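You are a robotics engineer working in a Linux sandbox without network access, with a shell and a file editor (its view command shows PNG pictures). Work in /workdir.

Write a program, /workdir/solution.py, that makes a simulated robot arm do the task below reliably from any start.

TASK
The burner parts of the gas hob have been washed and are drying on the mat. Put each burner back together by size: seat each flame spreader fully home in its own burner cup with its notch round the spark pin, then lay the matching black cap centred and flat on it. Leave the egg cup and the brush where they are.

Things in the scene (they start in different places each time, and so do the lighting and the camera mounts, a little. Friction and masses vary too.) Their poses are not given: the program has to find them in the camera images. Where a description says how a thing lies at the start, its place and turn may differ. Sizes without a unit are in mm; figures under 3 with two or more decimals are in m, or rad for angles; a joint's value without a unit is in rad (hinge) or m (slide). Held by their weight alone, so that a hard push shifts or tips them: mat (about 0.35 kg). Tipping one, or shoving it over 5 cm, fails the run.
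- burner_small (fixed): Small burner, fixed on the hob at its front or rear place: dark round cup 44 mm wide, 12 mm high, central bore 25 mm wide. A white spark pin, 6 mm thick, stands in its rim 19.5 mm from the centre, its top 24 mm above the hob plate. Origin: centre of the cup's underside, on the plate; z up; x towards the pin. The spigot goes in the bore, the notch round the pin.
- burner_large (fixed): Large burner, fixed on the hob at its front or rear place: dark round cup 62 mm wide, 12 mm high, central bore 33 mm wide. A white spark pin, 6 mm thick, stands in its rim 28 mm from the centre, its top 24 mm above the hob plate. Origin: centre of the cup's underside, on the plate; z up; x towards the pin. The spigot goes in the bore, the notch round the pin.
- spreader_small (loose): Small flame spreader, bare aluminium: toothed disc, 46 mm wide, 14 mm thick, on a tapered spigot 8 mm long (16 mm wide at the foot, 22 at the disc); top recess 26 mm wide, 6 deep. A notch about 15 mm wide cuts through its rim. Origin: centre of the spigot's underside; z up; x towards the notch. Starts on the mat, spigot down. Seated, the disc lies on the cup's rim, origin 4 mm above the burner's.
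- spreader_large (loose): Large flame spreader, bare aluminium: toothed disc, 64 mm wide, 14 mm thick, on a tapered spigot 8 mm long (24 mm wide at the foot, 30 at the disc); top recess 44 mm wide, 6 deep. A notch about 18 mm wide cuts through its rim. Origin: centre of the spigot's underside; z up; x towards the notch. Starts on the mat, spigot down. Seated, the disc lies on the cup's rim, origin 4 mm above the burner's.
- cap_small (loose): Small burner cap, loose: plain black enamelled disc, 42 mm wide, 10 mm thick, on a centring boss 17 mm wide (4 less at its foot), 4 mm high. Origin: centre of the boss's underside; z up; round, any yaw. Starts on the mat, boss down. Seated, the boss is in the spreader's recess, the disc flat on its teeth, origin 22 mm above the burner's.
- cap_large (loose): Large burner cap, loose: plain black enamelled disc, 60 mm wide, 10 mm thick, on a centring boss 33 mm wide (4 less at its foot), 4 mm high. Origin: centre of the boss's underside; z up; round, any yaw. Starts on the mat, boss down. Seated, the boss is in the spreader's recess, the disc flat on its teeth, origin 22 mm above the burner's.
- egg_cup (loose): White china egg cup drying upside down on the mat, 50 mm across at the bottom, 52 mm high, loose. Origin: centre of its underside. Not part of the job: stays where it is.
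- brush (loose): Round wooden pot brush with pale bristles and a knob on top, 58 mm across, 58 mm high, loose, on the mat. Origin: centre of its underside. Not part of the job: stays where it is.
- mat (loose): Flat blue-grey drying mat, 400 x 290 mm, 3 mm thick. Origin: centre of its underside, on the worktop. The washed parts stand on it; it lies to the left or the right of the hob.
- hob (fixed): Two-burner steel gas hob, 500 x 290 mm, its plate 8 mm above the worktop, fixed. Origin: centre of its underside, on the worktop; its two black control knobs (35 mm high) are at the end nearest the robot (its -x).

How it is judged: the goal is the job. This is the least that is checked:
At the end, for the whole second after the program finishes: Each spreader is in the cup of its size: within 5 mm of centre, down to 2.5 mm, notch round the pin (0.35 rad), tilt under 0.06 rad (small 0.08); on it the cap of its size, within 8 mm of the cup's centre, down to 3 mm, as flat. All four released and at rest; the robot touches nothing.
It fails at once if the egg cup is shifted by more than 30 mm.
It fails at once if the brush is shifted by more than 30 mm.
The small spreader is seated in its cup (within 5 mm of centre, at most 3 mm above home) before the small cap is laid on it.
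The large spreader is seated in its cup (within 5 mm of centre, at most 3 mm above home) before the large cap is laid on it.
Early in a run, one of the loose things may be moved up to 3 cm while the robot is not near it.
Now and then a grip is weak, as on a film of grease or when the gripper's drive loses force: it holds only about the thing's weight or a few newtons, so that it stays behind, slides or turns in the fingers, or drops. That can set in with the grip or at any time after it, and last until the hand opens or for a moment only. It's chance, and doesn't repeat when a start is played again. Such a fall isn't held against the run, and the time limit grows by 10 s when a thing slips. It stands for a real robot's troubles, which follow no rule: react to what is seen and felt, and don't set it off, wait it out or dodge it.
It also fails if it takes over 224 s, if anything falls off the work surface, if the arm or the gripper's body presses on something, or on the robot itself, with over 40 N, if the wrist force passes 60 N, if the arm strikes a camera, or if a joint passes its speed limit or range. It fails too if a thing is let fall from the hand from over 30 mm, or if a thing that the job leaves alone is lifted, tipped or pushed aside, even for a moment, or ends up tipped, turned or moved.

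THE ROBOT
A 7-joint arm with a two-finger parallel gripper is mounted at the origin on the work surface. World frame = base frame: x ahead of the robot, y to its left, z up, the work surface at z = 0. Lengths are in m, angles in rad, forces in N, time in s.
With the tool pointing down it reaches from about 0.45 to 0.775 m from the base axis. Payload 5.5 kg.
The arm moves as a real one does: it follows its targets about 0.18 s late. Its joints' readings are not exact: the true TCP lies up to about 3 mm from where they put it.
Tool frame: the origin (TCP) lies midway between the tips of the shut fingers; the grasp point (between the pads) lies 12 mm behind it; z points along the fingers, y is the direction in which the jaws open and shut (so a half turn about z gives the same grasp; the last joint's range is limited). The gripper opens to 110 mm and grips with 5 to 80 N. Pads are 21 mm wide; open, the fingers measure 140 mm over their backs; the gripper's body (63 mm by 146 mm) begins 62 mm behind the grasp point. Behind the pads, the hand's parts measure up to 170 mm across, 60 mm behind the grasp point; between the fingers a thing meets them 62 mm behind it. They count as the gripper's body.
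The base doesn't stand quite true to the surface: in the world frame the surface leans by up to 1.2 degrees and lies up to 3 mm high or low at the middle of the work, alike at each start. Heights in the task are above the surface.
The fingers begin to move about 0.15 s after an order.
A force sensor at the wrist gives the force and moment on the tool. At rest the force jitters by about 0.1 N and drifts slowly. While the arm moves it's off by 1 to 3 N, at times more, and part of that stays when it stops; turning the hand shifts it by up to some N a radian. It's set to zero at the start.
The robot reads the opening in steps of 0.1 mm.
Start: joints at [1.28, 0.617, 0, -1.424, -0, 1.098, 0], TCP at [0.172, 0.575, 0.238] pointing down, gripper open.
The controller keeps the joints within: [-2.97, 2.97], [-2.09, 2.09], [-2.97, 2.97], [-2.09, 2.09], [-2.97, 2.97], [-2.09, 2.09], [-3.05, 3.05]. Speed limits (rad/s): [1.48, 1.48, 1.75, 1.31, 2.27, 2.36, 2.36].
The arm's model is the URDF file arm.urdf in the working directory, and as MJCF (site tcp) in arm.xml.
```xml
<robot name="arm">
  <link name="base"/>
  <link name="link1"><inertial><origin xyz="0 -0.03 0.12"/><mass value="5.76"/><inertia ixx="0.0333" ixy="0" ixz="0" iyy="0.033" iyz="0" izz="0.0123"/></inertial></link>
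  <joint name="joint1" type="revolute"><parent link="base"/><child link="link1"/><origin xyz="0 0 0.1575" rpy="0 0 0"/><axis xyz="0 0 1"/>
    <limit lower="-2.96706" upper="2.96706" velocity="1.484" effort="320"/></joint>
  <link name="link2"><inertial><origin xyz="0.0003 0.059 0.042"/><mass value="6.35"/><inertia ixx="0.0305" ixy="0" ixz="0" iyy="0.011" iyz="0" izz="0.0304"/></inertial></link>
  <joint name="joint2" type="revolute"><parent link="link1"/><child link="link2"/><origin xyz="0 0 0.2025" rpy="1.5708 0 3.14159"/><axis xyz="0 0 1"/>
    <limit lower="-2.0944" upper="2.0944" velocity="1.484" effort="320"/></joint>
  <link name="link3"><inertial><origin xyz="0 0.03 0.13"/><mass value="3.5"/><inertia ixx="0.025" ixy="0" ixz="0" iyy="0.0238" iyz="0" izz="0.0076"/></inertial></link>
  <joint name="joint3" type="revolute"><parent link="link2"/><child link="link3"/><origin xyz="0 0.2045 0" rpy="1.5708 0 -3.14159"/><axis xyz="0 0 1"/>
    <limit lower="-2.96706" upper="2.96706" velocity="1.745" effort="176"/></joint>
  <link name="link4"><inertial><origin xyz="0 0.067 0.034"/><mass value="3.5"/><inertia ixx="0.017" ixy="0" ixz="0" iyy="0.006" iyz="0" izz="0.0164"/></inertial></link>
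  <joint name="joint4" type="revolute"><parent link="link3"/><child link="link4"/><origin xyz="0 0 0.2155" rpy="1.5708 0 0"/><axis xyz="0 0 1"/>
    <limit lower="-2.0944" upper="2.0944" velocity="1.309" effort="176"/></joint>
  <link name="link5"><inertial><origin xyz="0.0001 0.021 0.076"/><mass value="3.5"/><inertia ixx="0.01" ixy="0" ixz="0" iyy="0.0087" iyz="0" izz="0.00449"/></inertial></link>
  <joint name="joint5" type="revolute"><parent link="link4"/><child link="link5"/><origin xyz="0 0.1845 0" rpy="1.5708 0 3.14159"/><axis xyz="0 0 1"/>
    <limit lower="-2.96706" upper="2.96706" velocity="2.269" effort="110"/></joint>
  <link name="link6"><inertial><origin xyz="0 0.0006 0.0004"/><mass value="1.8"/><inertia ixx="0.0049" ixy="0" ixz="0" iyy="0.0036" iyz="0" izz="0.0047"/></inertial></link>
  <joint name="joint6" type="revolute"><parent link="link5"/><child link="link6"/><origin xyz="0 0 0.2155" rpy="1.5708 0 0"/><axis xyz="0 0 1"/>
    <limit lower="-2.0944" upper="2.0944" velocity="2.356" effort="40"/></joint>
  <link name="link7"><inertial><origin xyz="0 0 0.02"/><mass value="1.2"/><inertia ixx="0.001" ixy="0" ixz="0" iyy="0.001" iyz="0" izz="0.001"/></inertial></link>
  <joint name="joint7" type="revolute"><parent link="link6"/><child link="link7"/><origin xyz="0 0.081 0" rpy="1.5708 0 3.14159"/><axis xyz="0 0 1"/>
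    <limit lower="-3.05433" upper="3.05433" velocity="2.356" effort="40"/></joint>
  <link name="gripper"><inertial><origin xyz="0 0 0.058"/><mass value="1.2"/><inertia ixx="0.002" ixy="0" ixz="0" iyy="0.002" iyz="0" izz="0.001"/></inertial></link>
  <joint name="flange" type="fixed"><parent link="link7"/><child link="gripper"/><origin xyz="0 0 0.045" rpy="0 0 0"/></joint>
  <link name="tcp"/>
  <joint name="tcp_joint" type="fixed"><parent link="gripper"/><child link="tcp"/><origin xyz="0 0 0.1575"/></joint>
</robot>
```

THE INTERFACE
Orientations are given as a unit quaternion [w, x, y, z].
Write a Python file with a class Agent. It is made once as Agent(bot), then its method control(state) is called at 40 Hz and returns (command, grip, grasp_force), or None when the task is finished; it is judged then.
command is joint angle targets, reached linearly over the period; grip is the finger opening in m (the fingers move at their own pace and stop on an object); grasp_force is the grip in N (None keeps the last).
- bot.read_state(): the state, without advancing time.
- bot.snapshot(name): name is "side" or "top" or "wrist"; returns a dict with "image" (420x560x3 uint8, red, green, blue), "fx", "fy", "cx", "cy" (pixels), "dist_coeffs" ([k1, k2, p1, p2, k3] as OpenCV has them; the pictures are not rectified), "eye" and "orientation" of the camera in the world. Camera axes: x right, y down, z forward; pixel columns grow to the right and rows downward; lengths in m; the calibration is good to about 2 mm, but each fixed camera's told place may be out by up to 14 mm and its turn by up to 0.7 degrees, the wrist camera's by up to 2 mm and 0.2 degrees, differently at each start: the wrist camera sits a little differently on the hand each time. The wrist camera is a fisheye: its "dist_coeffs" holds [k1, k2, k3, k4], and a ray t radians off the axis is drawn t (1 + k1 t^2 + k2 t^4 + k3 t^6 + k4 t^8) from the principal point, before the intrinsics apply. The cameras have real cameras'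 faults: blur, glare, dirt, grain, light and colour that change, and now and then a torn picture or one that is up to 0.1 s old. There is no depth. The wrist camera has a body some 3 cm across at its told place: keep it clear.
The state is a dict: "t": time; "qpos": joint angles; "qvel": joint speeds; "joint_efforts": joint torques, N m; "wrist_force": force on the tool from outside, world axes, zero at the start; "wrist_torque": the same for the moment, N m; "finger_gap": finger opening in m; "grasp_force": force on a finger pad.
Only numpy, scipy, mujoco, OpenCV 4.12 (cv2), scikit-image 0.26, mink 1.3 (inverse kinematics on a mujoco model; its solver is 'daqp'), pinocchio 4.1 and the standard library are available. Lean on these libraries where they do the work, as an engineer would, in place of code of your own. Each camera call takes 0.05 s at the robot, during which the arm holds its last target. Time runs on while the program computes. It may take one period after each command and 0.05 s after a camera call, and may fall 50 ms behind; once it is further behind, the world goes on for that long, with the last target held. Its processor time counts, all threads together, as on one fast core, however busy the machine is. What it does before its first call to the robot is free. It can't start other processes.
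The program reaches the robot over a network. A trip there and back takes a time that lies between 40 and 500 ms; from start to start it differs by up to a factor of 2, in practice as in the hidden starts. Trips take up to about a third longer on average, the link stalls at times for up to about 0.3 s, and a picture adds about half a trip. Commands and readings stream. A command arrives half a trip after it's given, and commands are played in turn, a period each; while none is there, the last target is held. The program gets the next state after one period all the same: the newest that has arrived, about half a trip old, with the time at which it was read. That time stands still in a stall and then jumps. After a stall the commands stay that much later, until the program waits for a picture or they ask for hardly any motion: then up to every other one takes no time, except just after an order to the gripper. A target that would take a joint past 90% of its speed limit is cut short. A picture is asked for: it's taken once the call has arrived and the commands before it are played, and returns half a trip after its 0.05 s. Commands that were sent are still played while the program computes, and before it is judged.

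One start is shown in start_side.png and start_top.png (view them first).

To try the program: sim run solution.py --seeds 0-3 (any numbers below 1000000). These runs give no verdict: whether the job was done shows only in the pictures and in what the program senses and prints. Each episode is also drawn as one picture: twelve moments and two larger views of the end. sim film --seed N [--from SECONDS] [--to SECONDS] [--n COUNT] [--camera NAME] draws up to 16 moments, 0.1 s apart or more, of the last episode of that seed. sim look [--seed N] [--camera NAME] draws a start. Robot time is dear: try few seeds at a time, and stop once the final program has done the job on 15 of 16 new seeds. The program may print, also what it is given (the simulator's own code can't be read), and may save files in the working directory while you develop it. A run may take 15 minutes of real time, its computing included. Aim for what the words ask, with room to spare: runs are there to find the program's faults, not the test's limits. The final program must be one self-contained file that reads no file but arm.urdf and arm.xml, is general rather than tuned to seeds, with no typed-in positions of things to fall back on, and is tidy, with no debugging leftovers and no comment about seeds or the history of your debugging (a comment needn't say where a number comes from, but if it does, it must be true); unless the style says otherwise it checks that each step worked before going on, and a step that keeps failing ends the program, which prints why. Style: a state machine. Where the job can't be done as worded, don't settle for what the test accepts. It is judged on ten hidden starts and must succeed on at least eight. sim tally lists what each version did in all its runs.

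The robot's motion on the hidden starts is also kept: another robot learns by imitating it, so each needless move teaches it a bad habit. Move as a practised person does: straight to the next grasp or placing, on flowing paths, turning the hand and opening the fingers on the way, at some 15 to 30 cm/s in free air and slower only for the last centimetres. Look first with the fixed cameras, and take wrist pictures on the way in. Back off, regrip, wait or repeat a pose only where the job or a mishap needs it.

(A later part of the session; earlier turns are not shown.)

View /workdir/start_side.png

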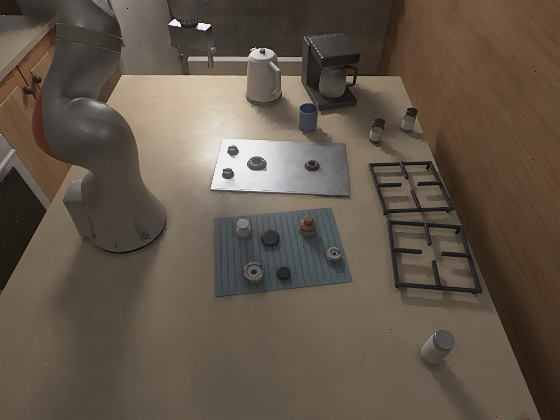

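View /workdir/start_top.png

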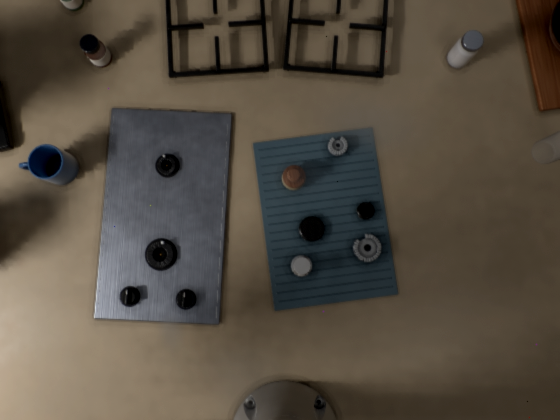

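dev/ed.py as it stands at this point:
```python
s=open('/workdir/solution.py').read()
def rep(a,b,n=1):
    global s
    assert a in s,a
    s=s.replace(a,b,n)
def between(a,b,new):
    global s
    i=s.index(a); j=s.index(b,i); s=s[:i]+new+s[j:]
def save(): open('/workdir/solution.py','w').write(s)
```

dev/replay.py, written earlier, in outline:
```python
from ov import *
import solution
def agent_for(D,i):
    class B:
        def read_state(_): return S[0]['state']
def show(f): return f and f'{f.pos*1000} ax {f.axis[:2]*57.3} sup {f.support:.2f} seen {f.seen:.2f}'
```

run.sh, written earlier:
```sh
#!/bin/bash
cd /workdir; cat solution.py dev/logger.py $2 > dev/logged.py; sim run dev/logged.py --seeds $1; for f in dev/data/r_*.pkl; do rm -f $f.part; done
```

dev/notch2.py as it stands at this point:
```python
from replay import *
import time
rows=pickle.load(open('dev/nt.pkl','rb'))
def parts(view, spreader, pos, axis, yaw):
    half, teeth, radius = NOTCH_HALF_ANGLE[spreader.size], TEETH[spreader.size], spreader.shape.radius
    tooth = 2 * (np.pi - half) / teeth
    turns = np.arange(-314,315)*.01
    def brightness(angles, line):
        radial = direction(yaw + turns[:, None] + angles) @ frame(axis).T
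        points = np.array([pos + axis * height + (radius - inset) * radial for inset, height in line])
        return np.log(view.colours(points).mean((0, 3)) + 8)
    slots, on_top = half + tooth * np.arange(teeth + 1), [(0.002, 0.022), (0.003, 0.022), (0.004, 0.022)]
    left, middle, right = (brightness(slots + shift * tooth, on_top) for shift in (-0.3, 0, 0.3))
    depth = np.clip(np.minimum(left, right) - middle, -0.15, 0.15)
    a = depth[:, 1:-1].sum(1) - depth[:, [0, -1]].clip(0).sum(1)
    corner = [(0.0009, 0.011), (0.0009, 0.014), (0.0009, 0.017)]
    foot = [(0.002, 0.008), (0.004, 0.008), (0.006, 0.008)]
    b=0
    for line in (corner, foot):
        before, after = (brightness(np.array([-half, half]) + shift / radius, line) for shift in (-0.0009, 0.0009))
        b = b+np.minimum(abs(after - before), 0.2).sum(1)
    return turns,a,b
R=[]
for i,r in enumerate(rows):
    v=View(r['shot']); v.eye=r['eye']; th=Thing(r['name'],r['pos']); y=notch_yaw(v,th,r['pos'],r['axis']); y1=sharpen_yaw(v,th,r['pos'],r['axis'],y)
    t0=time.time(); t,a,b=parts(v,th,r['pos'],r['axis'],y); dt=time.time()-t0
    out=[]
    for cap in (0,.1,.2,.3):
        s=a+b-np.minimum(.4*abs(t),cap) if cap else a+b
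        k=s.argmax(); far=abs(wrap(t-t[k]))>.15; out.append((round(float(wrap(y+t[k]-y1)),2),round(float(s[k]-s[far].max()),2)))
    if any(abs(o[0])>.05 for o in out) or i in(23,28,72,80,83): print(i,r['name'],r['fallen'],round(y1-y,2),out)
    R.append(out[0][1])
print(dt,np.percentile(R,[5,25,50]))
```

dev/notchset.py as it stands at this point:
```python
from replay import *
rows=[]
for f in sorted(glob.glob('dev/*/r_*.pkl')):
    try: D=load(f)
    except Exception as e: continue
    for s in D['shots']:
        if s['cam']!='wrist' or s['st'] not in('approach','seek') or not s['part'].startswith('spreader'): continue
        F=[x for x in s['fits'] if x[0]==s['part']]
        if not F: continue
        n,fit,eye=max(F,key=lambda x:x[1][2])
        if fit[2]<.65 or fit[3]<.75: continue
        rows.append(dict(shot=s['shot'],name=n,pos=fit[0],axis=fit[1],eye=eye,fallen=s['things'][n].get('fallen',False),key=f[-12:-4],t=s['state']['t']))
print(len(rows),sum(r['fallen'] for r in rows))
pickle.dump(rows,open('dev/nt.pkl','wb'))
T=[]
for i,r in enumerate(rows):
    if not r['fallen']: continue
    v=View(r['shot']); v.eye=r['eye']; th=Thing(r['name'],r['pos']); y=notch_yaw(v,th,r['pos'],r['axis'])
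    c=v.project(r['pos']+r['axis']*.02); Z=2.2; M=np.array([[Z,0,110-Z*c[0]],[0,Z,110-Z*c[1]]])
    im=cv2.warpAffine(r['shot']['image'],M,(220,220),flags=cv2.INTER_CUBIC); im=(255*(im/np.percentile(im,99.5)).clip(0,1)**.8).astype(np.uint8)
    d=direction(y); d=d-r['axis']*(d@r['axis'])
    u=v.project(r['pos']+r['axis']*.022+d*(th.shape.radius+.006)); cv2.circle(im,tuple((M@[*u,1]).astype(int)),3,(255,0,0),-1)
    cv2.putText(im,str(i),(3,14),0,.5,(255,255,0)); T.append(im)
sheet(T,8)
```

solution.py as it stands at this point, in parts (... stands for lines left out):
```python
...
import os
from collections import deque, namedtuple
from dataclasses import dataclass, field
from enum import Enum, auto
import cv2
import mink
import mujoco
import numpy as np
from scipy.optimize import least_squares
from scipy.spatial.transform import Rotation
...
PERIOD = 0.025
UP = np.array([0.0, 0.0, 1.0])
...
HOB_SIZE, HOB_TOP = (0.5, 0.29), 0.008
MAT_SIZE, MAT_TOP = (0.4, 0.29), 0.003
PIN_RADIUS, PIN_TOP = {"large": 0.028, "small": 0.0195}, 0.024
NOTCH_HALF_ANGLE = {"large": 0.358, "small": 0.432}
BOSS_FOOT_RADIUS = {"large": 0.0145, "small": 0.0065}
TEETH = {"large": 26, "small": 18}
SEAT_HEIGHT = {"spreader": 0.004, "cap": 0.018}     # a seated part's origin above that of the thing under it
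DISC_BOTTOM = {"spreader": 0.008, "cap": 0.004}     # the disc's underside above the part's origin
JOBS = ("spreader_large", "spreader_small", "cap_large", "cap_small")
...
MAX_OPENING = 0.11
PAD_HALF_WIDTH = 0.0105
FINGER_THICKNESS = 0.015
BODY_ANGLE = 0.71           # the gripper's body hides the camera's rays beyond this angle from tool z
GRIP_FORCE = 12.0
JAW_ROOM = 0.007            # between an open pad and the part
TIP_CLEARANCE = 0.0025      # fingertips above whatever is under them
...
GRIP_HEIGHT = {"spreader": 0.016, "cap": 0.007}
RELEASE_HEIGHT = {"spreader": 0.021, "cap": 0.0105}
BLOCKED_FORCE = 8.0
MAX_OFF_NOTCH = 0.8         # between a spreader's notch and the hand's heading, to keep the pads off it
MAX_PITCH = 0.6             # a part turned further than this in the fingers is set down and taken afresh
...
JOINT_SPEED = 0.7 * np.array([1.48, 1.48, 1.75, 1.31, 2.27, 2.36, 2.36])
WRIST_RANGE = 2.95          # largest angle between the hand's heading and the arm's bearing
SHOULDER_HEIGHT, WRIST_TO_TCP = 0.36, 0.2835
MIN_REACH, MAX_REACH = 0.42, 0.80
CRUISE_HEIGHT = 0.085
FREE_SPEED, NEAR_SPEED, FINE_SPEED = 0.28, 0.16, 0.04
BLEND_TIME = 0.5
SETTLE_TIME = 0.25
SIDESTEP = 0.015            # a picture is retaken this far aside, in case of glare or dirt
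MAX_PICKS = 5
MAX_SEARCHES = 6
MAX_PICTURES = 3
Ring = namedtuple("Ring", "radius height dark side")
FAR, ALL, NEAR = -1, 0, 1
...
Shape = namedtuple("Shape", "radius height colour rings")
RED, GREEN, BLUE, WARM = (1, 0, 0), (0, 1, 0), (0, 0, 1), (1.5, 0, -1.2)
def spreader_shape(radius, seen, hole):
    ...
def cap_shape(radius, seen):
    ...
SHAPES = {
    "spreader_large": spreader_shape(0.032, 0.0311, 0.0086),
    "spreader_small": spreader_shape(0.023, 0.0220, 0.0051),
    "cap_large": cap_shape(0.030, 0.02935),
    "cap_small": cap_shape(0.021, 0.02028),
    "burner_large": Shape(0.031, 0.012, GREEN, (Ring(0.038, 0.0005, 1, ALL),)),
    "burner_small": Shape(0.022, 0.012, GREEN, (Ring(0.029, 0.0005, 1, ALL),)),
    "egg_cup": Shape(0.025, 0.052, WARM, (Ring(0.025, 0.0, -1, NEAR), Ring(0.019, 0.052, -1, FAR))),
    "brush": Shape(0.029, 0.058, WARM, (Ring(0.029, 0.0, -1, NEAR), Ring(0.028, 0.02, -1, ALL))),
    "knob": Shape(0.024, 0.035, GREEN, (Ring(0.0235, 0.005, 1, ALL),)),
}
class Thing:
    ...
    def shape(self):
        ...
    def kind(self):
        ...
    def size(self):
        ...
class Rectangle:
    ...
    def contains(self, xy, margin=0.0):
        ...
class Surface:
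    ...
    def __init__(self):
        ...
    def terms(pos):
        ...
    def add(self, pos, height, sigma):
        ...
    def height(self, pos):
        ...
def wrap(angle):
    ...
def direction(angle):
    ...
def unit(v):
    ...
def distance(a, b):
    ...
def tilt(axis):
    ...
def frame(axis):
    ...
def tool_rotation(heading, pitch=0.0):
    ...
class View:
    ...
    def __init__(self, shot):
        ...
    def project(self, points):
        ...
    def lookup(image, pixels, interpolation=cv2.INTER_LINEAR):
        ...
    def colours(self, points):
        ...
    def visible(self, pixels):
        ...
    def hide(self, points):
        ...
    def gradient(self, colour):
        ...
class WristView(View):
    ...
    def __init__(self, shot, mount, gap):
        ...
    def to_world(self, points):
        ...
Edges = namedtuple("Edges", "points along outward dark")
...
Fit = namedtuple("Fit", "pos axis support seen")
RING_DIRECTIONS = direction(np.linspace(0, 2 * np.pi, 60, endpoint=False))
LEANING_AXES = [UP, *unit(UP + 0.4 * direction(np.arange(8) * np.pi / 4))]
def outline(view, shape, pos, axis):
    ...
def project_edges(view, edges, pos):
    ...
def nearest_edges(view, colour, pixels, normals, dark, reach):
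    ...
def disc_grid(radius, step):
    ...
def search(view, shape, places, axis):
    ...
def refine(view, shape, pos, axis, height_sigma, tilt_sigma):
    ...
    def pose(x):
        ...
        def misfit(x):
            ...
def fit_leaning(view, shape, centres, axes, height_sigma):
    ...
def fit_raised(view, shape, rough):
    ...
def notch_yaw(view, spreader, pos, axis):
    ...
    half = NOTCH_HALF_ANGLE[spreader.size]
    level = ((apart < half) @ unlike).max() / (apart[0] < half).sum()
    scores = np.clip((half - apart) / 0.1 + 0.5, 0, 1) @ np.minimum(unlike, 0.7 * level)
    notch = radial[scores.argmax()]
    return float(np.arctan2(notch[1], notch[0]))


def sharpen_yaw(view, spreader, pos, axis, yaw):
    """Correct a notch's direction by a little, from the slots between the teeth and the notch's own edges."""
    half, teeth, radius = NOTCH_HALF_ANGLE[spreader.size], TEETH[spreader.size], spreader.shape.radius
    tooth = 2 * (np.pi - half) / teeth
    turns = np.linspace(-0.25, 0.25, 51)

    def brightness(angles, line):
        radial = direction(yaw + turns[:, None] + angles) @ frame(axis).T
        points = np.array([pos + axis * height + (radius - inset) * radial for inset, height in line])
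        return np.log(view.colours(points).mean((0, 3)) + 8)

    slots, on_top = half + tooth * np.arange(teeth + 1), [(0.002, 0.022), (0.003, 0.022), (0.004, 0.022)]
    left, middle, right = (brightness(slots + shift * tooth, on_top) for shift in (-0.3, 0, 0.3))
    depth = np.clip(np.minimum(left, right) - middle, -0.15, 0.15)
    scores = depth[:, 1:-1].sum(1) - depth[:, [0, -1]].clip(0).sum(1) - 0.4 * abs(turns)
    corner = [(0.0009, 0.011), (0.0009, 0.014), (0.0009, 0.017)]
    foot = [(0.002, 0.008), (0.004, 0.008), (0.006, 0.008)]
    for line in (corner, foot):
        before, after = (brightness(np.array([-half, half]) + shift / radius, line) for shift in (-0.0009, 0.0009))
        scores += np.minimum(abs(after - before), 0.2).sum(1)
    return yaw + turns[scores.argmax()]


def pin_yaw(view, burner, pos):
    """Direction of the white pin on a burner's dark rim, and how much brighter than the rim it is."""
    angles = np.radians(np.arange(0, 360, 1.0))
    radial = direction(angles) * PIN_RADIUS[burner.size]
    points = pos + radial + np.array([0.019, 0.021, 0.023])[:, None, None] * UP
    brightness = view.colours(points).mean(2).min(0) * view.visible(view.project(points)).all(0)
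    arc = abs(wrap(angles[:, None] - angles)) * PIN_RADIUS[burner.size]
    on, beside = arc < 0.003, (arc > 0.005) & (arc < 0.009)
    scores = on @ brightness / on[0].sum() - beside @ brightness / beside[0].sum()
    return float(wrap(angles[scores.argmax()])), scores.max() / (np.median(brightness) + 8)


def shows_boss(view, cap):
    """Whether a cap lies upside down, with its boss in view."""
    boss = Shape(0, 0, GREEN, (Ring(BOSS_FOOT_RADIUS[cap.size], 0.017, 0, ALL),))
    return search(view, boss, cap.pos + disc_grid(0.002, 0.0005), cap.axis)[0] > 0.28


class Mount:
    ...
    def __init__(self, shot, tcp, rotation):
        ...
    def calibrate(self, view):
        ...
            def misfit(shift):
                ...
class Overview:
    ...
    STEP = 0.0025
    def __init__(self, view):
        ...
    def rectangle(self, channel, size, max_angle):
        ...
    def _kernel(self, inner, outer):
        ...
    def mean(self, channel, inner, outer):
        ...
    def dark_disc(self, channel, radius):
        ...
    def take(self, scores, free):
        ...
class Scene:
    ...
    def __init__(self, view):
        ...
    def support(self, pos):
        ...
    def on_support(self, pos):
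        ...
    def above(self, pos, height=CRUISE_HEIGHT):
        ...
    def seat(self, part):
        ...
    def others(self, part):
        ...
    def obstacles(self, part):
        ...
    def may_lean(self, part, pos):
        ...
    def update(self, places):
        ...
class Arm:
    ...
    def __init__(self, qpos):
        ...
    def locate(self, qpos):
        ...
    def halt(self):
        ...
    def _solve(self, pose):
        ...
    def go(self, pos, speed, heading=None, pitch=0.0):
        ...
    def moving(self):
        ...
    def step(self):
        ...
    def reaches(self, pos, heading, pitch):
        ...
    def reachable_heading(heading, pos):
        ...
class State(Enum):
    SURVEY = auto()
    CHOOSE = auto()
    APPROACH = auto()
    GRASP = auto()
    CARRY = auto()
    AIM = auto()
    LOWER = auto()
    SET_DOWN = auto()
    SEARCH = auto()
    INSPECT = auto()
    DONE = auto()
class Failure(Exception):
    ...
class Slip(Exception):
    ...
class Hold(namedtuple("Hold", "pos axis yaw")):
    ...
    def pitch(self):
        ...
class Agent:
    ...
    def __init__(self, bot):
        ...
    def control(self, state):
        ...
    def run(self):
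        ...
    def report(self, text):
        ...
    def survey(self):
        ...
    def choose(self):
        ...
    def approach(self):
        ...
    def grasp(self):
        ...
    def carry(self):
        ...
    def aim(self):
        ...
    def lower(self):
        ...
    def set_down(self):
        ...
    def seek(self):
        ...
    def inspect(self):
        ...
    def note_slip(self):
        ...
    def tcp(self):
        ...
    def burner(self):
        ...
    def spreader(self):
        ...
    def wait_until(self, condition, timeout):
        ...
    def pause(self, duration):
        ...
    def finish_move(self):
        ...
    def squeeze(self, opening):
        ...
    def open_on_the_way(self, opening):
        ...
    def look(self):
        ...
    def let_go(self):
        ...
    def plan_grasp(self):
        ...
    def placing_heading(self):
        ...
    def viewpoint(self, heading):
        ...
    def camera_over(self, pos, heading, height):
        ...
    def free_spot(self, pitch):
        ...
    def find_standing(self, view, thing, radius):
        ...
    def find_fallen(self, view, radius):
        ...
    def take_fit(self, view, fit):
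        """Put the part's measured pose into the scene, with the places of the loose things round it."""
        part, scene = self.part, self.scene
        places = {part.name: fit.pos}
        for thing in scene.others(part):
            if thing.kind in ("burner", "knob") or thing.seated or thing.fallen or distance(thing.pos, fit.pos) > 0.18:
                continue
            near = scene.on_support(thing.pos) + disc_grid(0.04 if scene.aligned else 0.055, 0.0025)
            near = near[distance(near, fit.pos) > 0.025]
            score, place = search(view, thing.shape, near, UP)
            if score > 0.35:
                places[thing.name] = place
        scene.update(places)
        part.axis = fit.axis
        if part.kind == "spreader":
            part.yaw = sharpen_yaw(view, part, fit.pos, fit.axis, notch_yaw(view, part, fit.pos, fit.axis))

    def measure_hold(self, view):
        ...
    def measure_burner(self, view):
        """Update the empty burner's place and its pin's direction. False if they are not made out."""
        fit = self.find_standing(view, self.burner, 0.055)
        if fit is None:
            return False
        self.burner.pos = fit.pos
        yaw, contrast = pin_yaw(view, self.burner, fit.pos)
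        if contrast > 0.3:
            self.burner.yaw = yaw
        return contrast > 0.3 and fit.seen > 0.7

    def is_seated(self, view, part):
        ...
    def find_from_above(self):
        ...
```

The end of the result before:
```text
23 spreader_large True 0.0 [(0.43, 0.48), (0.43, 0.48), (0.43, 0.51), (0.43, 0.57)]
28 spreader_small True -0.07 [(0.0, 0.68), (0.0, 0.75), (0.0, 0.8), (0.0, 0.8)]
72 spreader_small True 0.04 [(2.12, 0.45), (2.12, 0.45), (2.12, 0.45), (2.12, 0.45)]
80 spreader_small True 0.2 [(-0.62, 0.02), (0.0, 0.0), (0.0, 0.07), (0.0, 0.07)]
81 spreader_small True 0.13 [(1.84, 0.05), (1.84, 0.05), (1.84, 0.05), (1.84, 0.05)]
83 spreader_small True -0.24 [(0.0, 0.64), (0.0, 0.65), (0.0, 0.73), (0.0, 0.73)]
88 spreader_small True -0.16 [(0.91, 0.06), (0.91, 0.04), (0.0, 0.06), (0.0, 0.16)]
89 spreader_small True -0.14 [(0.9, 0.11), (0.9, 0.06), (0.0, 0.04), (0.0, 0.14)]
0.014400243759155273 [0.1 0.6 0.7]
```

```bash
cd /workdir && sed -i 's/for cap in (0,.1,.2,.3)/for cap in (.4,.5,.6,.8,1.,2)/' dev/notch2.py && python dev/notch2.py
```

```text
23 spreader_large True 0.0 [(0.43, 0.57), (0.43, 0.57), (0.43, 0.57), (0.43, 0.57), (0.43, 0.57), (0.43, 0.57)]
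28 spreader_small True -0.07 [(0.0, 0.8), (0.0, 0.8), (0.0, 0.8), (0.0, 0.8), (0.0, 0.8), (0.0, 0.8)]
72 spreader_small True 0.04 [(2.12, 0.42), (2.12, 0.32), (2.12, 0.22), (2.12, 0.02), (0.0, 0.05), (0.0, 0.05)]
80 spreader_small True 0.2 [(0.0, 0.07), (0.0, 0.07), (0.0, 0.07), (0.0, 0.07), (0.0, 0.07), (0.0, 0.07)]
81 spreader_small True 0.13 [(1.84, 0.05), (1.84, 0.04), (0.0, 0.06), (0.0, 0.25), (0.0, 0.25), (0.0, 0.25)]
83 spreader_small True -0.24 [(0.0, 0.73), (0.0, 0.73), (0.0, 0.73), (0.0, 0.73), (0.0, 0.73), (0.0, 0.73)]
0.011818885803222656 [0.3 0.6 0.8]
```

```bash
cd /workdir && cat > dev/e10.py <<'EOF'
from ed import *
import ed
rep('''def sharpen_yaw(view, spreader, pos, axis, yaw):
    """Correct a notch's direction by a little, from the slots between the teeth and the notch's own edges."""''',
'''def sharpen_yaw(view, spreader, pos, axis, yaw, reach=0.25):
    """Correct a notch's direction by up to `reach`, from the slots between the teeth and the notch's own edges."""''')
rep('turns = np.linspace(-0.25, 0.25, 51)','turns = np.arange(-reach, reach + 0.005, 0.01)')
rep('- 0.4 * abs(turns)','- 0.4 * np.minimum(abs(turns), 1.6)')
rep('''            part.yaw = sharpen_yaw(view, part, fit.pos, fit.axis, notch_yaw(view, part, fit.pos, fit.axis))
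''','''            reach = np.pi if part.fallen else 0.25      # off the mat, the notch may not stand out by its colour
            part.yaw = sharpen_yaw(view, part, fit.pos, fit.axis, notch_yaw(view, part, fit.pos, fit.axis), reach)
''')
save()
EOF
python dev/e10.py && awk 'length>120{print FILENAME": "FNR": "length}' solution.py; python - <<'EOF'
import sys; sys.path.insert(0,'dev')
from replay import *
rows=pickle.load(open('dev/nt.pkl','rb'))
for i,r in enumerate(rows):
    v=View(r['shot']); v.eye=r['eye']; th=Thing(r['name'],r['pos']); y=notch_yaw(v,th,r['pos'],r['axis'])
    d=wrap(sharpen_yaw(v,th,r['pos'],r['axis'],y,np.pi)-sharpen_yaw(v,th,r['pos'],r['axis'],y))
    if abs(d)>.03: print(i,d)
EOF
md5sum solution.py; sim run solution.py --seeds 100-103
```

```text
23 0.4284073464101308
72 2.118407346410094
82bb999732d0c8373f5e02e8e40a2ec7  solution.py
seed 100: ran (52.99 s, 1.03 s of it while the program computed)
  peaks (forces smoothed over 0.04 s; joint_speed as a share of its limit): {'wrist_N': 3.2, 'joint_speed': 0.7}
  printed:
      13.7 s  spreader_small placed
      26.2 s  spreader_large placed
      37.4 s  cap_small placed
      49.1 s  cap_large placed
      51.5 s  both burners are assembled
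seed 101: ran (46.71 s, 1.08 s of it while the program computed)
  peaks (forces smoothed over 0.04 s; joint_speed as a share of its limit): {'wrist_N': 3.41, 'joint_speed': 0.45}
  printed:
      11.7 s  spreader_large placed
      21.8 s  spreader_small placed
      32.0 s  cap_small placed
      43.3 s  cap_large placed
      45.1 s  both burners are assembled
seed 102: ran (52.49 s, 1.12 s of it while the program computed)
  peaks (forces smoothed over 0.04 s; joint_speed as a share of its limit): {'wrist_N': 3.17, 'joint_speed': 0.68}
  printed:
      12.4 s  spreader_large placed
      22.2 s  spreader_small placed
      27.9 s  cap_large slipped from the fingers
      38.8 s  cap_large placed
      48.8 s  cap_small placed
      51.0 s  both burners are assembled
seed 103: ran (50.03 s, 1.07 s of it while the program computed)
  peaks (forces smoothed over 0.04 s; joint_speed as a share of its limit): {'wrist_N': 3.5, 'joint_speed': 0.66}
  printed:
      13.2 s  spreader_large placed
      23.7 s  spreader_small placed
      34.6 s  cap_small placed
      45.8 s  cap_large placed
      48.4 s  both burners are assembled
seed 100 drawn, picture: /workdir/pics/film_39_100.png
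seed 101 drawn, picture: /workdir/pics/film_39_101.png
seed 102 drawn, picture: /workdir/pics/film_39_102.png
seed 103 drawn, picture: /workdir/pics/film_39_103.png
4 run
```

```bash
cd /workdir && cat > dev/ends.py <<'EOF'
import cv2,sys,glob,numpy as np
T=[]
for s in sys.argv[1:]:
    f=sorted(glob.glob(f'pics/film_*_{s}.png'))[-1]; im=cv2.imread(f)[675:]; im=im.copy()
    a=cv2.resize(im[20:320,120:480],None,fx=1.5,fy=1.5,interpolation=cv2.INTER_CUBIC); cv2.putText(a,s,(5,25),0,.8,(0,255,255),2)
    T.append(np.hstack([a,im[:,720-60:1140-20]]))
cv2.imwrite('dev/m.png',np.vstack([np.hstack(T[i:i+2]) for i in range(0,len(T),2)]))
EOF
python dev/ends.py 100 101 102 103
```

View /workdir/dev/m.png

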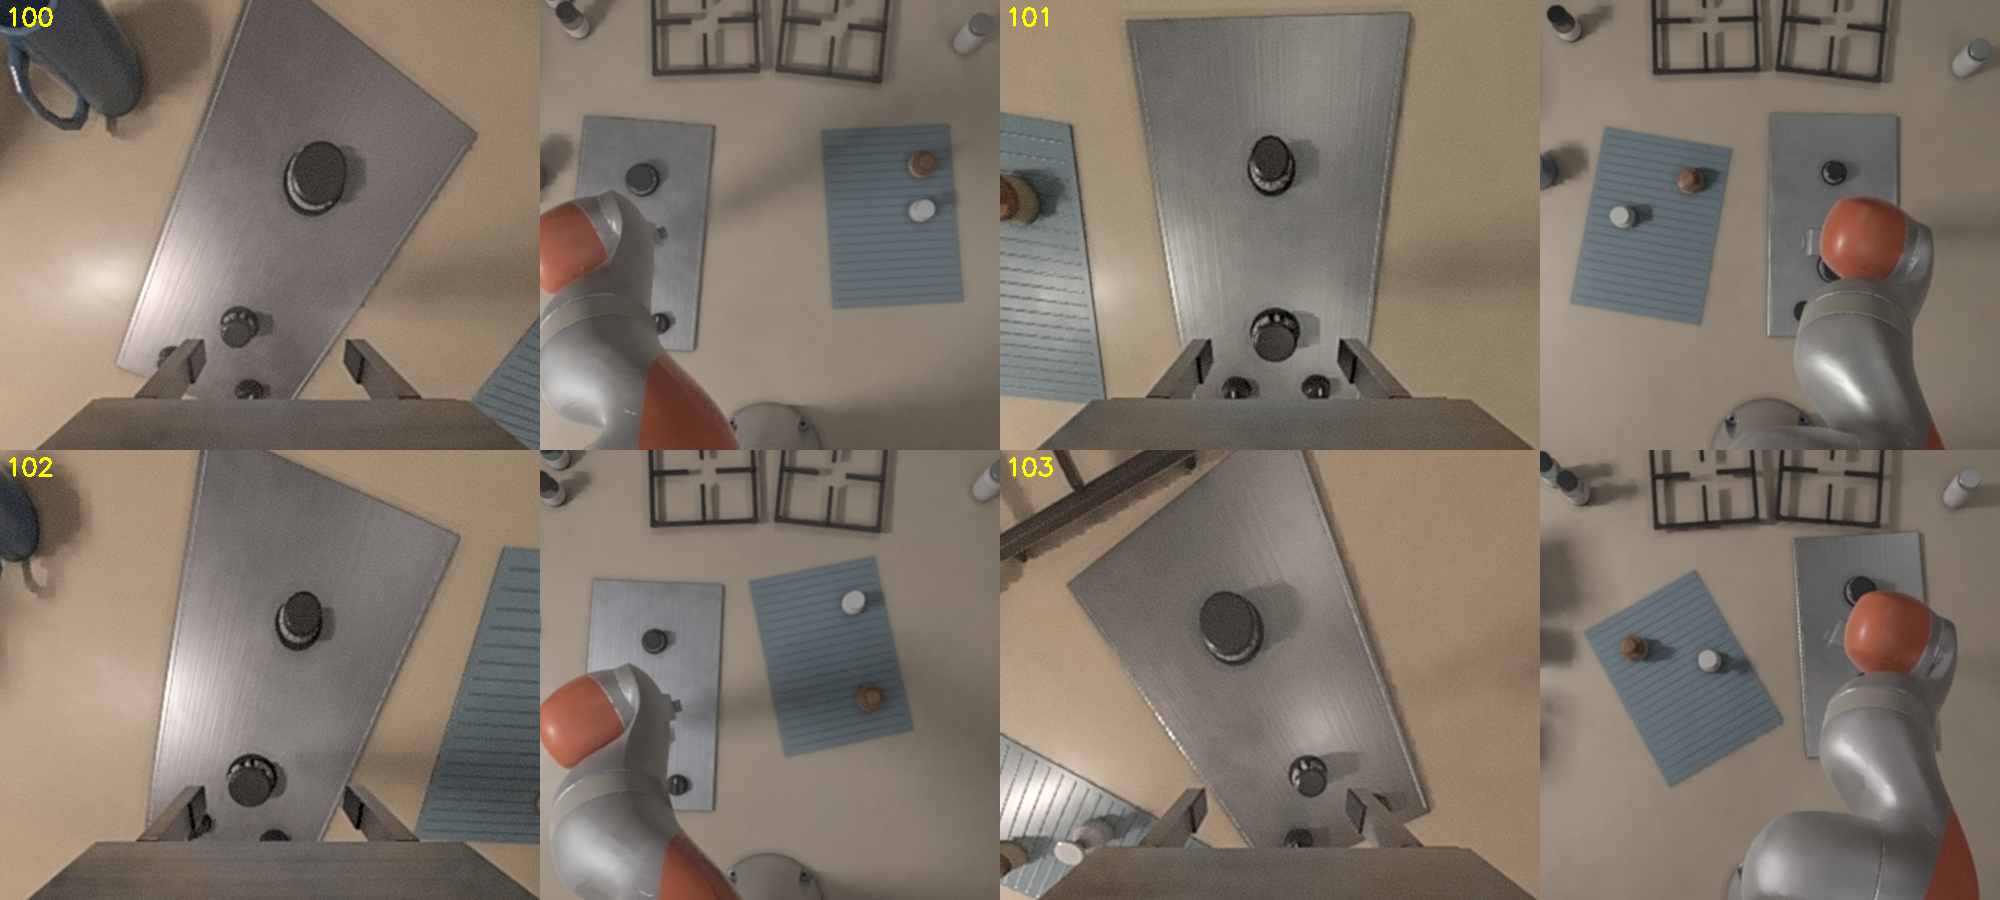

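```bash
cd /workdir && sim run solution.py --seeds 104-107 && python dev/ends.py 104 105 106 107
```

View /workdir/dev/m.png

```text
seed 104: ran (58.19 s, 1.82 s of it while the program computed)
  peaks (forces smoothed over 0.04 s; joint_speed as a share of its limit): {'wrist_N': 3.51, 'joint_speed': 0.63}
  printed:
       8.5 s  spreader_small slipped from the fingers
      19.2 s  spreader_small placed
      25.1 s  spreader_large slipped from the fingers
      35.6 s  spreader_large placed
      45.1 s  cap_small placed
      54.5 s  cap_large placed
      56.7 s  both burners are assembled
seed 105: ran (52.63 s, 1.1 s of it while the program computed)
  peaks (forces smoothed over 0.04 s; joint_speed as a share of its limit): {'wrist_N': 3.5, 'joint_speed': 0.56}
  printed:
      15.1 s  spreader_large placed
      27.2 s  spreader_small placed
      37.5 s  cap_small placed
      48.9 s  cap_large placed
      51.1 s  both burners are assembled
seed 106: ran (47.37 s, 1.12 s of it while the program computed)
  peaks (forces smoothed over 0.04 s; joint_speed as a share of its limit): {'wrist_N': 3.53, 'joint_speed': 0.69}
  printed:
      12.3 s  spreader_small placed
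      23.2 s  spreader_large placed
      33.6 s  cap_large placed
      43.7 s  cap_small placed
      45.8 s  both burners are assembled
seed 107: ran (93.5 s, 3.39 s of it while the program computed)
  peaks (forces smoothed over 0.04 s; joint_speed as a share of its limit): {'wrist_N': 7.61, 'joint_speed': 0.7}
  printed:
      15.1 s  spreader_small placed
      21.4 s  spreader_large slipped from the fingers
      33.1 s  spreader_large placed
      44.0 s  cap_large placed
      56.8 s  spreader_small is not seated
      68.9 s  spreader_small slipped from the fingers
      81.1 s  spreader_small placed
      89.8 s  cap_small placed
      91.9 s  both burners are assembled
seed 104 drawn, picture: /workdir/pics/film_43_104.png
seed 105 drawn, picture: /workdir/pics/film_43_105.png
seed 106 drawn, picture: /workdir/pics/film_43_106.png
seed 107 drawn, picture: /workdir/pics/film_43_107.png
4 run
```

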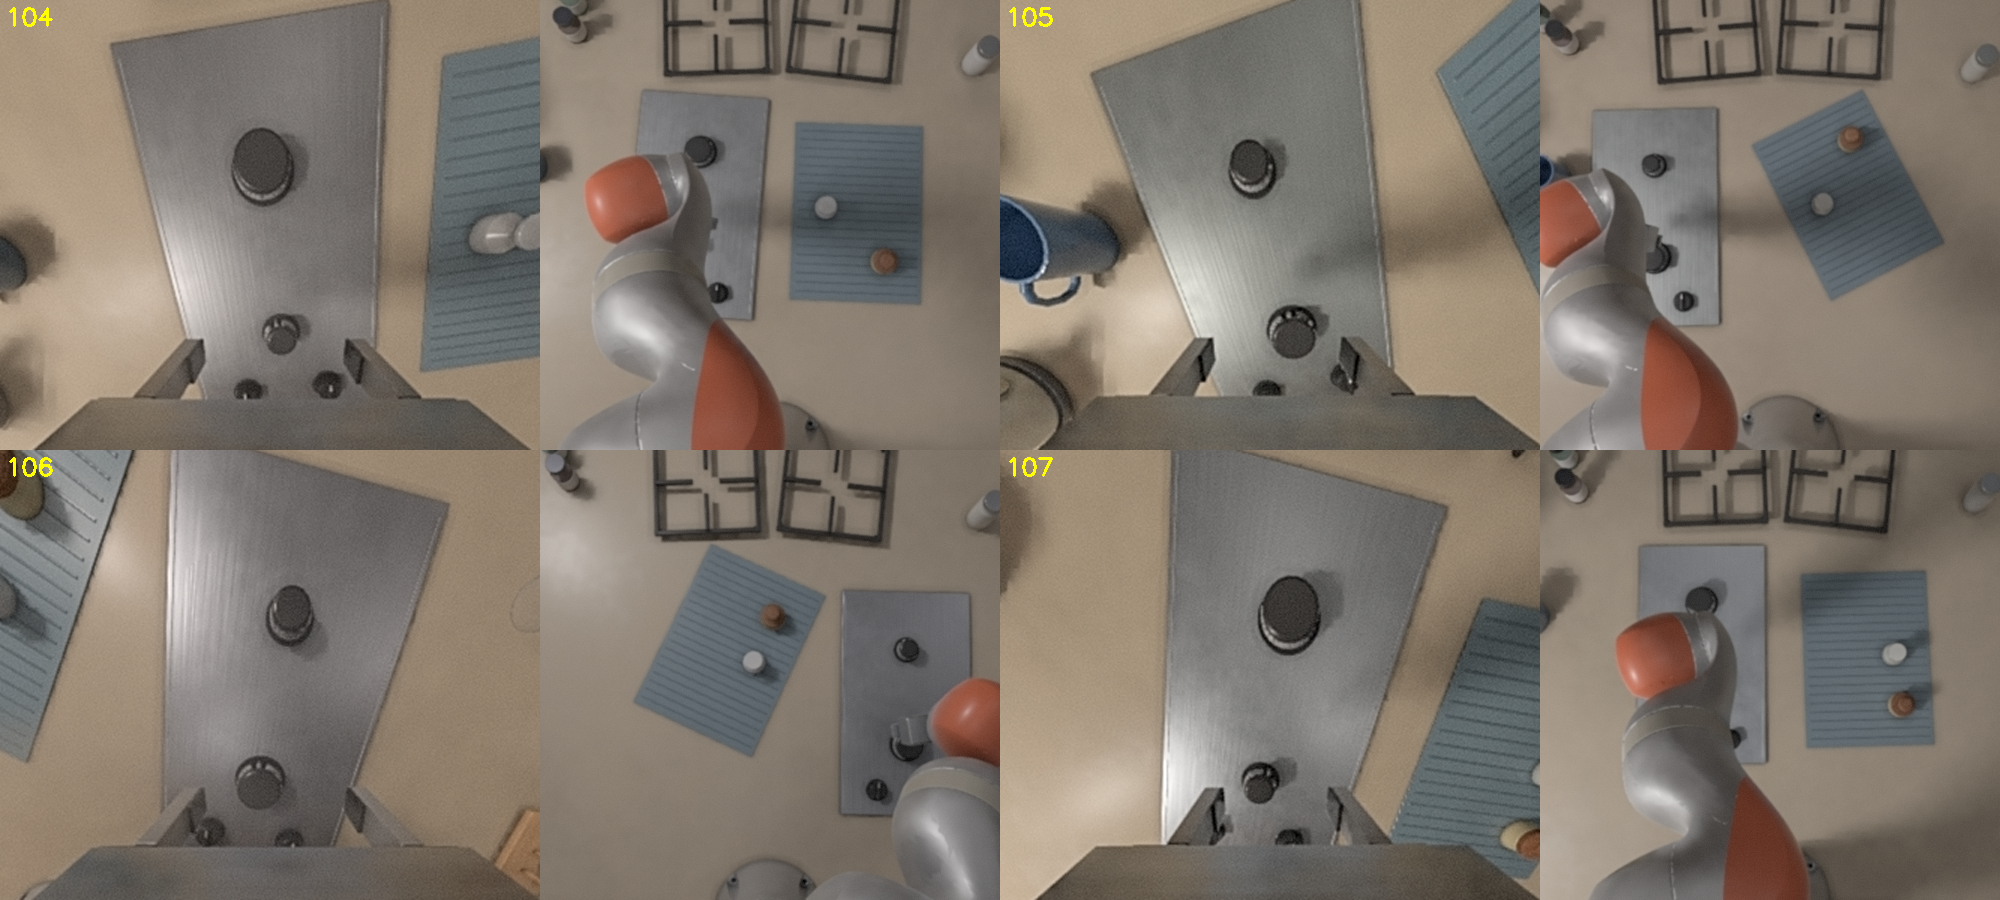

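```bash
cd /workdir && sim film --seed 107 --from 5 --to 17 --n 16 --camera wrist
```

```text
picture: /workdir/pics/part_0_107.png
```

View /workdir/pics/part_0_107.png

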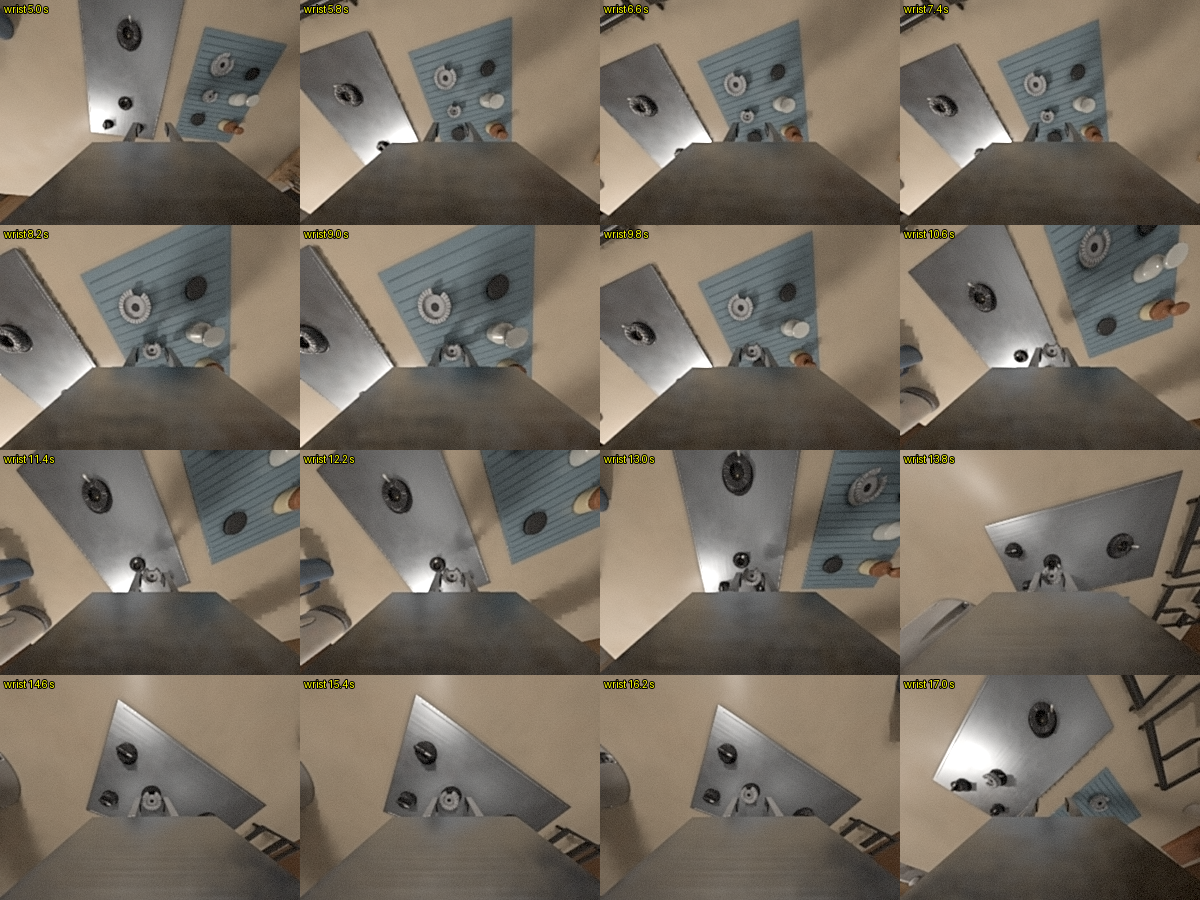

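```bash
cd /workdir && cat > dev/stop1.py <<'EOF'
def _stop(s):
    yield
    raise Failure('dev stop')
_Base.lower=_stop
EOF
dev/run.sh 107 dev/stop1.py | cut -c1-160; cat > dev/pinv.py <<'EOF'
from replay import *
f=sorted(glob.glob('dev/data/r_*.pkl'))[-1]; D=load(f); T=[]
for s in D['shots']:
    if s['st']=='aim':
        n,fit,eye=[x for x in s['fits'] if x[0].startswith('burner')][-1]; pos=fit[0]; print('prior',np.degrees(s['things'][n]['yaw']))
        for sh,e,p,Z in((s['shot'],eye,pos,6),(D['shots'][0]['shot'],None,D['shots'][1]['things'][n]['pos'],14)):
            v=View(sh); v.eye=v.eye if e is None else e
            y,c=pin_yaw(v,Thing(n,p),p); print(np.degrees(y),c)
            c=v.project(p); M=np.array([[Z,0,300-Z*c[0]],[0,Z,300-Z*c[1]]]); im=cv2.warpAffine(sh['image'],M,(600,600),flags=cv2.INTER_CUBIC)
            for u in v.project(p+RING_DIRECTIONS*PIN_RADIUS[n.split('_')[1]]+.021*UP): cv2.circle(im,tuple((M@[*u,1]).astype(int)),1,(255,0,0),-1)
            u=v.project(p+direction(y)*PIN_RADIUS[n.split('_')[1]]+.021*UP); cv2.circle(im,tuple((M@[*u,1]).astype(int)),5,(0,255,0),1)
            T.append(im)
sheet(T,2)
EOF
python dev/pinv.py
```

View /workdir/dev/m.png

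```text
seed 107: ran (13.7 s, 0.58 s of it while the program computed)
  peaks (forces smoothed over 0.04 s; joint_speed as a share of its limit): {'wrist_N': 3.32, 'joint_speed': 0.45}
  printed:
    /workdir/dev/data/r_1799221331226198335.pkl
          fit spreader_small [ 538.3 -138.7    3.5] tilt 0.1 sup 0.83 seen 1.00
          hold0 [ 0. -0. 16.] yaw 0.2 head -17 gap 45.6
          lean spreader_small [421.8 137.6  69.7] tilt 0.1 sup 0.71 seen 0.92 [(0.71, 0), (0.71, 1), (0.71, 1), (0.58, 24)]
          fit burner_small [448.3 175.   11.4] tilt 0.1 sup 0.98 seen 0.97
          hold [-0.4  0.  15.5] axis [ -0.    0.  -57.3] yaw 0.7 pin -23.0 gap 45.6 err [-1.7 -0.5 -1.6]
      11.7 s  stopped in LOWER: dev stop
seed 107 drawn, picture: /workdir/pics/film_44_107.png
1 run
prior -26.00000000000001
-22.999999999999993 1.6461731253404808
-26.00000000000001 5.217920733666343
```

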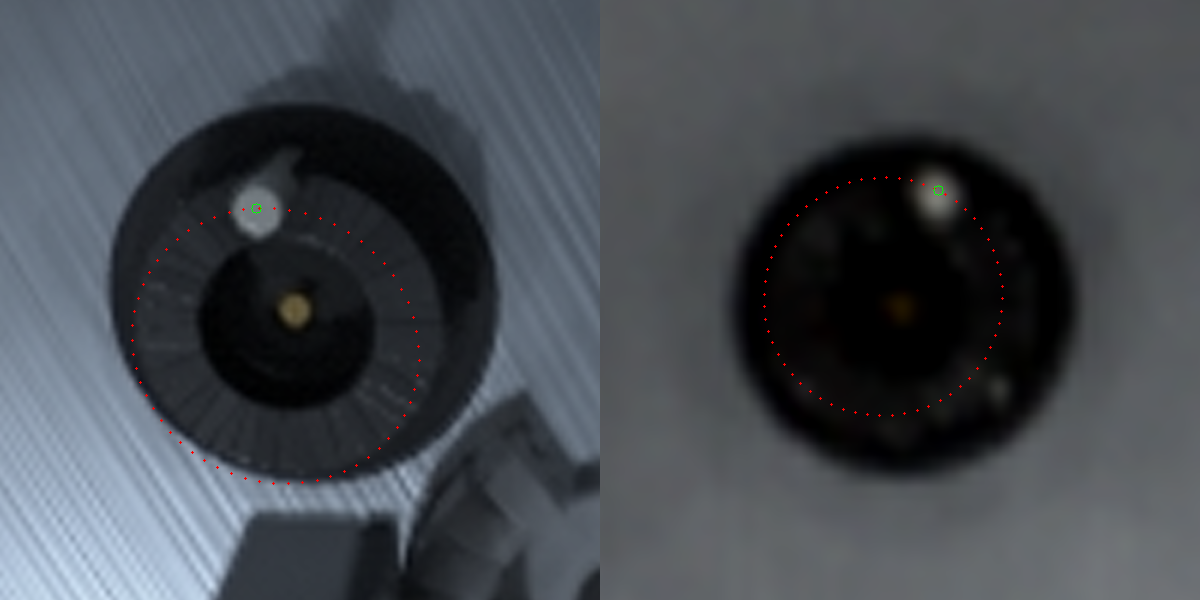

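```bash
cd /workdir && cp solution.py dev/v_final1.py && cat > dev/e11.py <<'EOF'
from ed import *
between('def pin_yaw(','def shows_boss','''def pin_yaw(view, burner, pos, expected=None):
    """Direction of the white pin on a burner's dark rim, and how much brighter than the rim it is.

    A pin is dark on both sides and towards the bore, which glare on the plate behind it is not.
    """
    angles, radius = np.radians(np.arange(0, 360, 1.0)), PIN_RADIUS[burner.size]
    heights = np.array([0.019, 0.021, 0.023])[:, None, None] * UP
    points, inner = (pos + r * direction(angles) + heights for r in (radius, radius - 0.007))
    brightness, inside = (view.colours(p).mean(2).min(0) for p in (points, inner))
    arc = wrap(angles[:, None] - angles) * radius
    on, left, right = (abs(arc - offset) < width for offset, width in ((0, 0.003), (0.007, 0.002), (-0.007, 0.002)))
    around = np.max([left @ brightness / left.sum(1), right @ brightness / right.sum(1), on @ inside / on.sum(1)], 0)
    scores = (on @ brightness / on.sum(1) - around) * view.visible(view.project(points)).all(0)
    if expected is not None:
        scores *= np.where(abs(wrap(angles - expected)) < 0.5, 1, 0.3)
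    return float(wrap(angles[scores.argmax()])), scores.max() / (np.median(brightness) + 8)


''')
rep('pin_yaw(view, self.burner, fit.pos)','pin_yaw(view, self.burner, fit.pos, self.burner.yaw)')
save()
EOF
python dev/e11.py; cat dev/ts.py | head -30; cat > dev/pint.py <<'EOF'
from replay import *
import v_final1 as old, solution as new
rng=np.random.default_rng(0); out=[]; top=[]
for f in sorted(glob.glob('dev/*/r_*.pkl')):
    try: D=load(f)
    except Exception: continue
    for s in D['shots']:
        if s['st']!='aim' or not s['part'].startswith('spreader') or s['cam']!='wrist': continue
        F=[x for x in s['fits'] if x[0].startswith('burner')]
        if not F or F[-1][1][2]<.8 or F[-1][1][3]<.7: continue
        n,fit,eye=F[-1]; pos=fit[0]; th=Thing(n,pos); prior=s['things'][n]['yaw']
        arm=globals().setdefault('ARM',Arm(s['state']['qpos']))
        m=Mount(D['shots'][1]['shot'],*arm.locate(D['shots'][1]['state']['qpos'])) if D['shots'][1]['cam']=='wrist' else None
        if m is None: continue
        m.error=s['err']; v=WristView(s['shot'],m,s['state']['finger_gap'])
        y0,c0=old.pin_yaw(v,th,pos); y1,c1=new.pin_yaw(v,th,pos); y2,c2=new.pin_yaw(v,th,pos,prior)
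        bad=np.zeros(3)
        for k in range(20):
            p=pos+rng.normal(0,.0012,3)
            bad+=[abs(wrap(y-y2))>.4 for y in (old.pin_yaw(v,th,p)[0],new.pin_yaw(v,th,p)[0],new.pin_yaw(v,th,p,prior)[0])]
        out.append([np.degrees(wrap(y1-y0)),np.degrees(wrap(y2-prior)),c0,c2,*bad])
out=np.array(out); np.set_printoptions(precision=2,suppress=True)
print(len(out)); print('new-old',np.percentile(out[:,0],[0,5,50,95,100])); print('new-prior',np.percentile(out[:,1],[0,5,50,95,100]))
print('contrast old',np.percentile(out[:,2],[0,5,50]),'new',np.percentile(out[:,3],[0,5,50])); print('misreads',out[:,4:].sum(0),'of',20*len(out))
EOF
python dev/pint.py
```

```text
import sys; sys.path.insert(0,'/workdir')
from solution import *
import time,pickle,glob
base={'fx': 530.48, 'fy': 530.03, 'cx': 279.56, 'cy': 205., 'dist_coeffs': np.zeros(5), 'eye': [ 0.41, 0,  1.235], 'orientation':[-0.0275,  0.71, -0.703,  0.029]}
tiles=[]
for s in range(2,91):
    im=cv2.imread(f'dev/looks/top_{s}.png'); v=View(dict(base,image=im[...,::-1].copy()))
    t=time.process_time(); sc=Scene(v); t=time.process_time()-t
    if sc.doubtful or s<4: print(s,t,sc.doubtful)
    row=[]
    for k in ['spreader_large','spreader_small','cap_large','cap_small','burner_large','burner_small','egg_cup','brush']:
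        th=sc.things[k]; u=v.project(th.pos+UP*th.shape.height*.8); M=np.array([[1.6,0,32-1.6*u[0]],[0,1.6,32-1.6*u[1]]])
        c=cv2.warpAffine(im,M,(64,64)); c=(255*(c/c.max())**.7).astype(np.uint8); cv2.circle(c,(32,32),1,(0,0,255),-1)
        if k[:2] in('sp','bu'):
            w=v.project(th.pos+UP*th.shape.height*.8+direction(th.yaw)*.042)-u; cv2.circle(c,tuple((32+1.6*w).astype(int)),2,(0,255,0),-1)
        row.append(c)
    tiles.append(np.hstack(row))
tiles.append(tiles[0]*0)
cv2.imwrite('dev/m.png',np.vstack([np.hstack(tiles[i*3:i*3+3]) for i in range(30)]))
a=Arm([1.28, 0.617, 0, -1.424, -0, 1.098, 0]); print(a.pose, tool_rotation(1.28).round(3))
t=time.process_time(); a.go([.45,-.2,.085],.28,-2.,.2); print(time.process_time()-t,len(a.queue)/40,a.qpos)
while a.moving: a.step()
a.halt(); print(a.pose)
71
new-old [-1. -1.  0.  0.  1.]
new-prior [-6. -5. -2.  1.  3.]
contrast old [1.04 1.4  2.  ] new [0.93 1.34 1.94]
misreads [28. 14.  9.] of 1420
```

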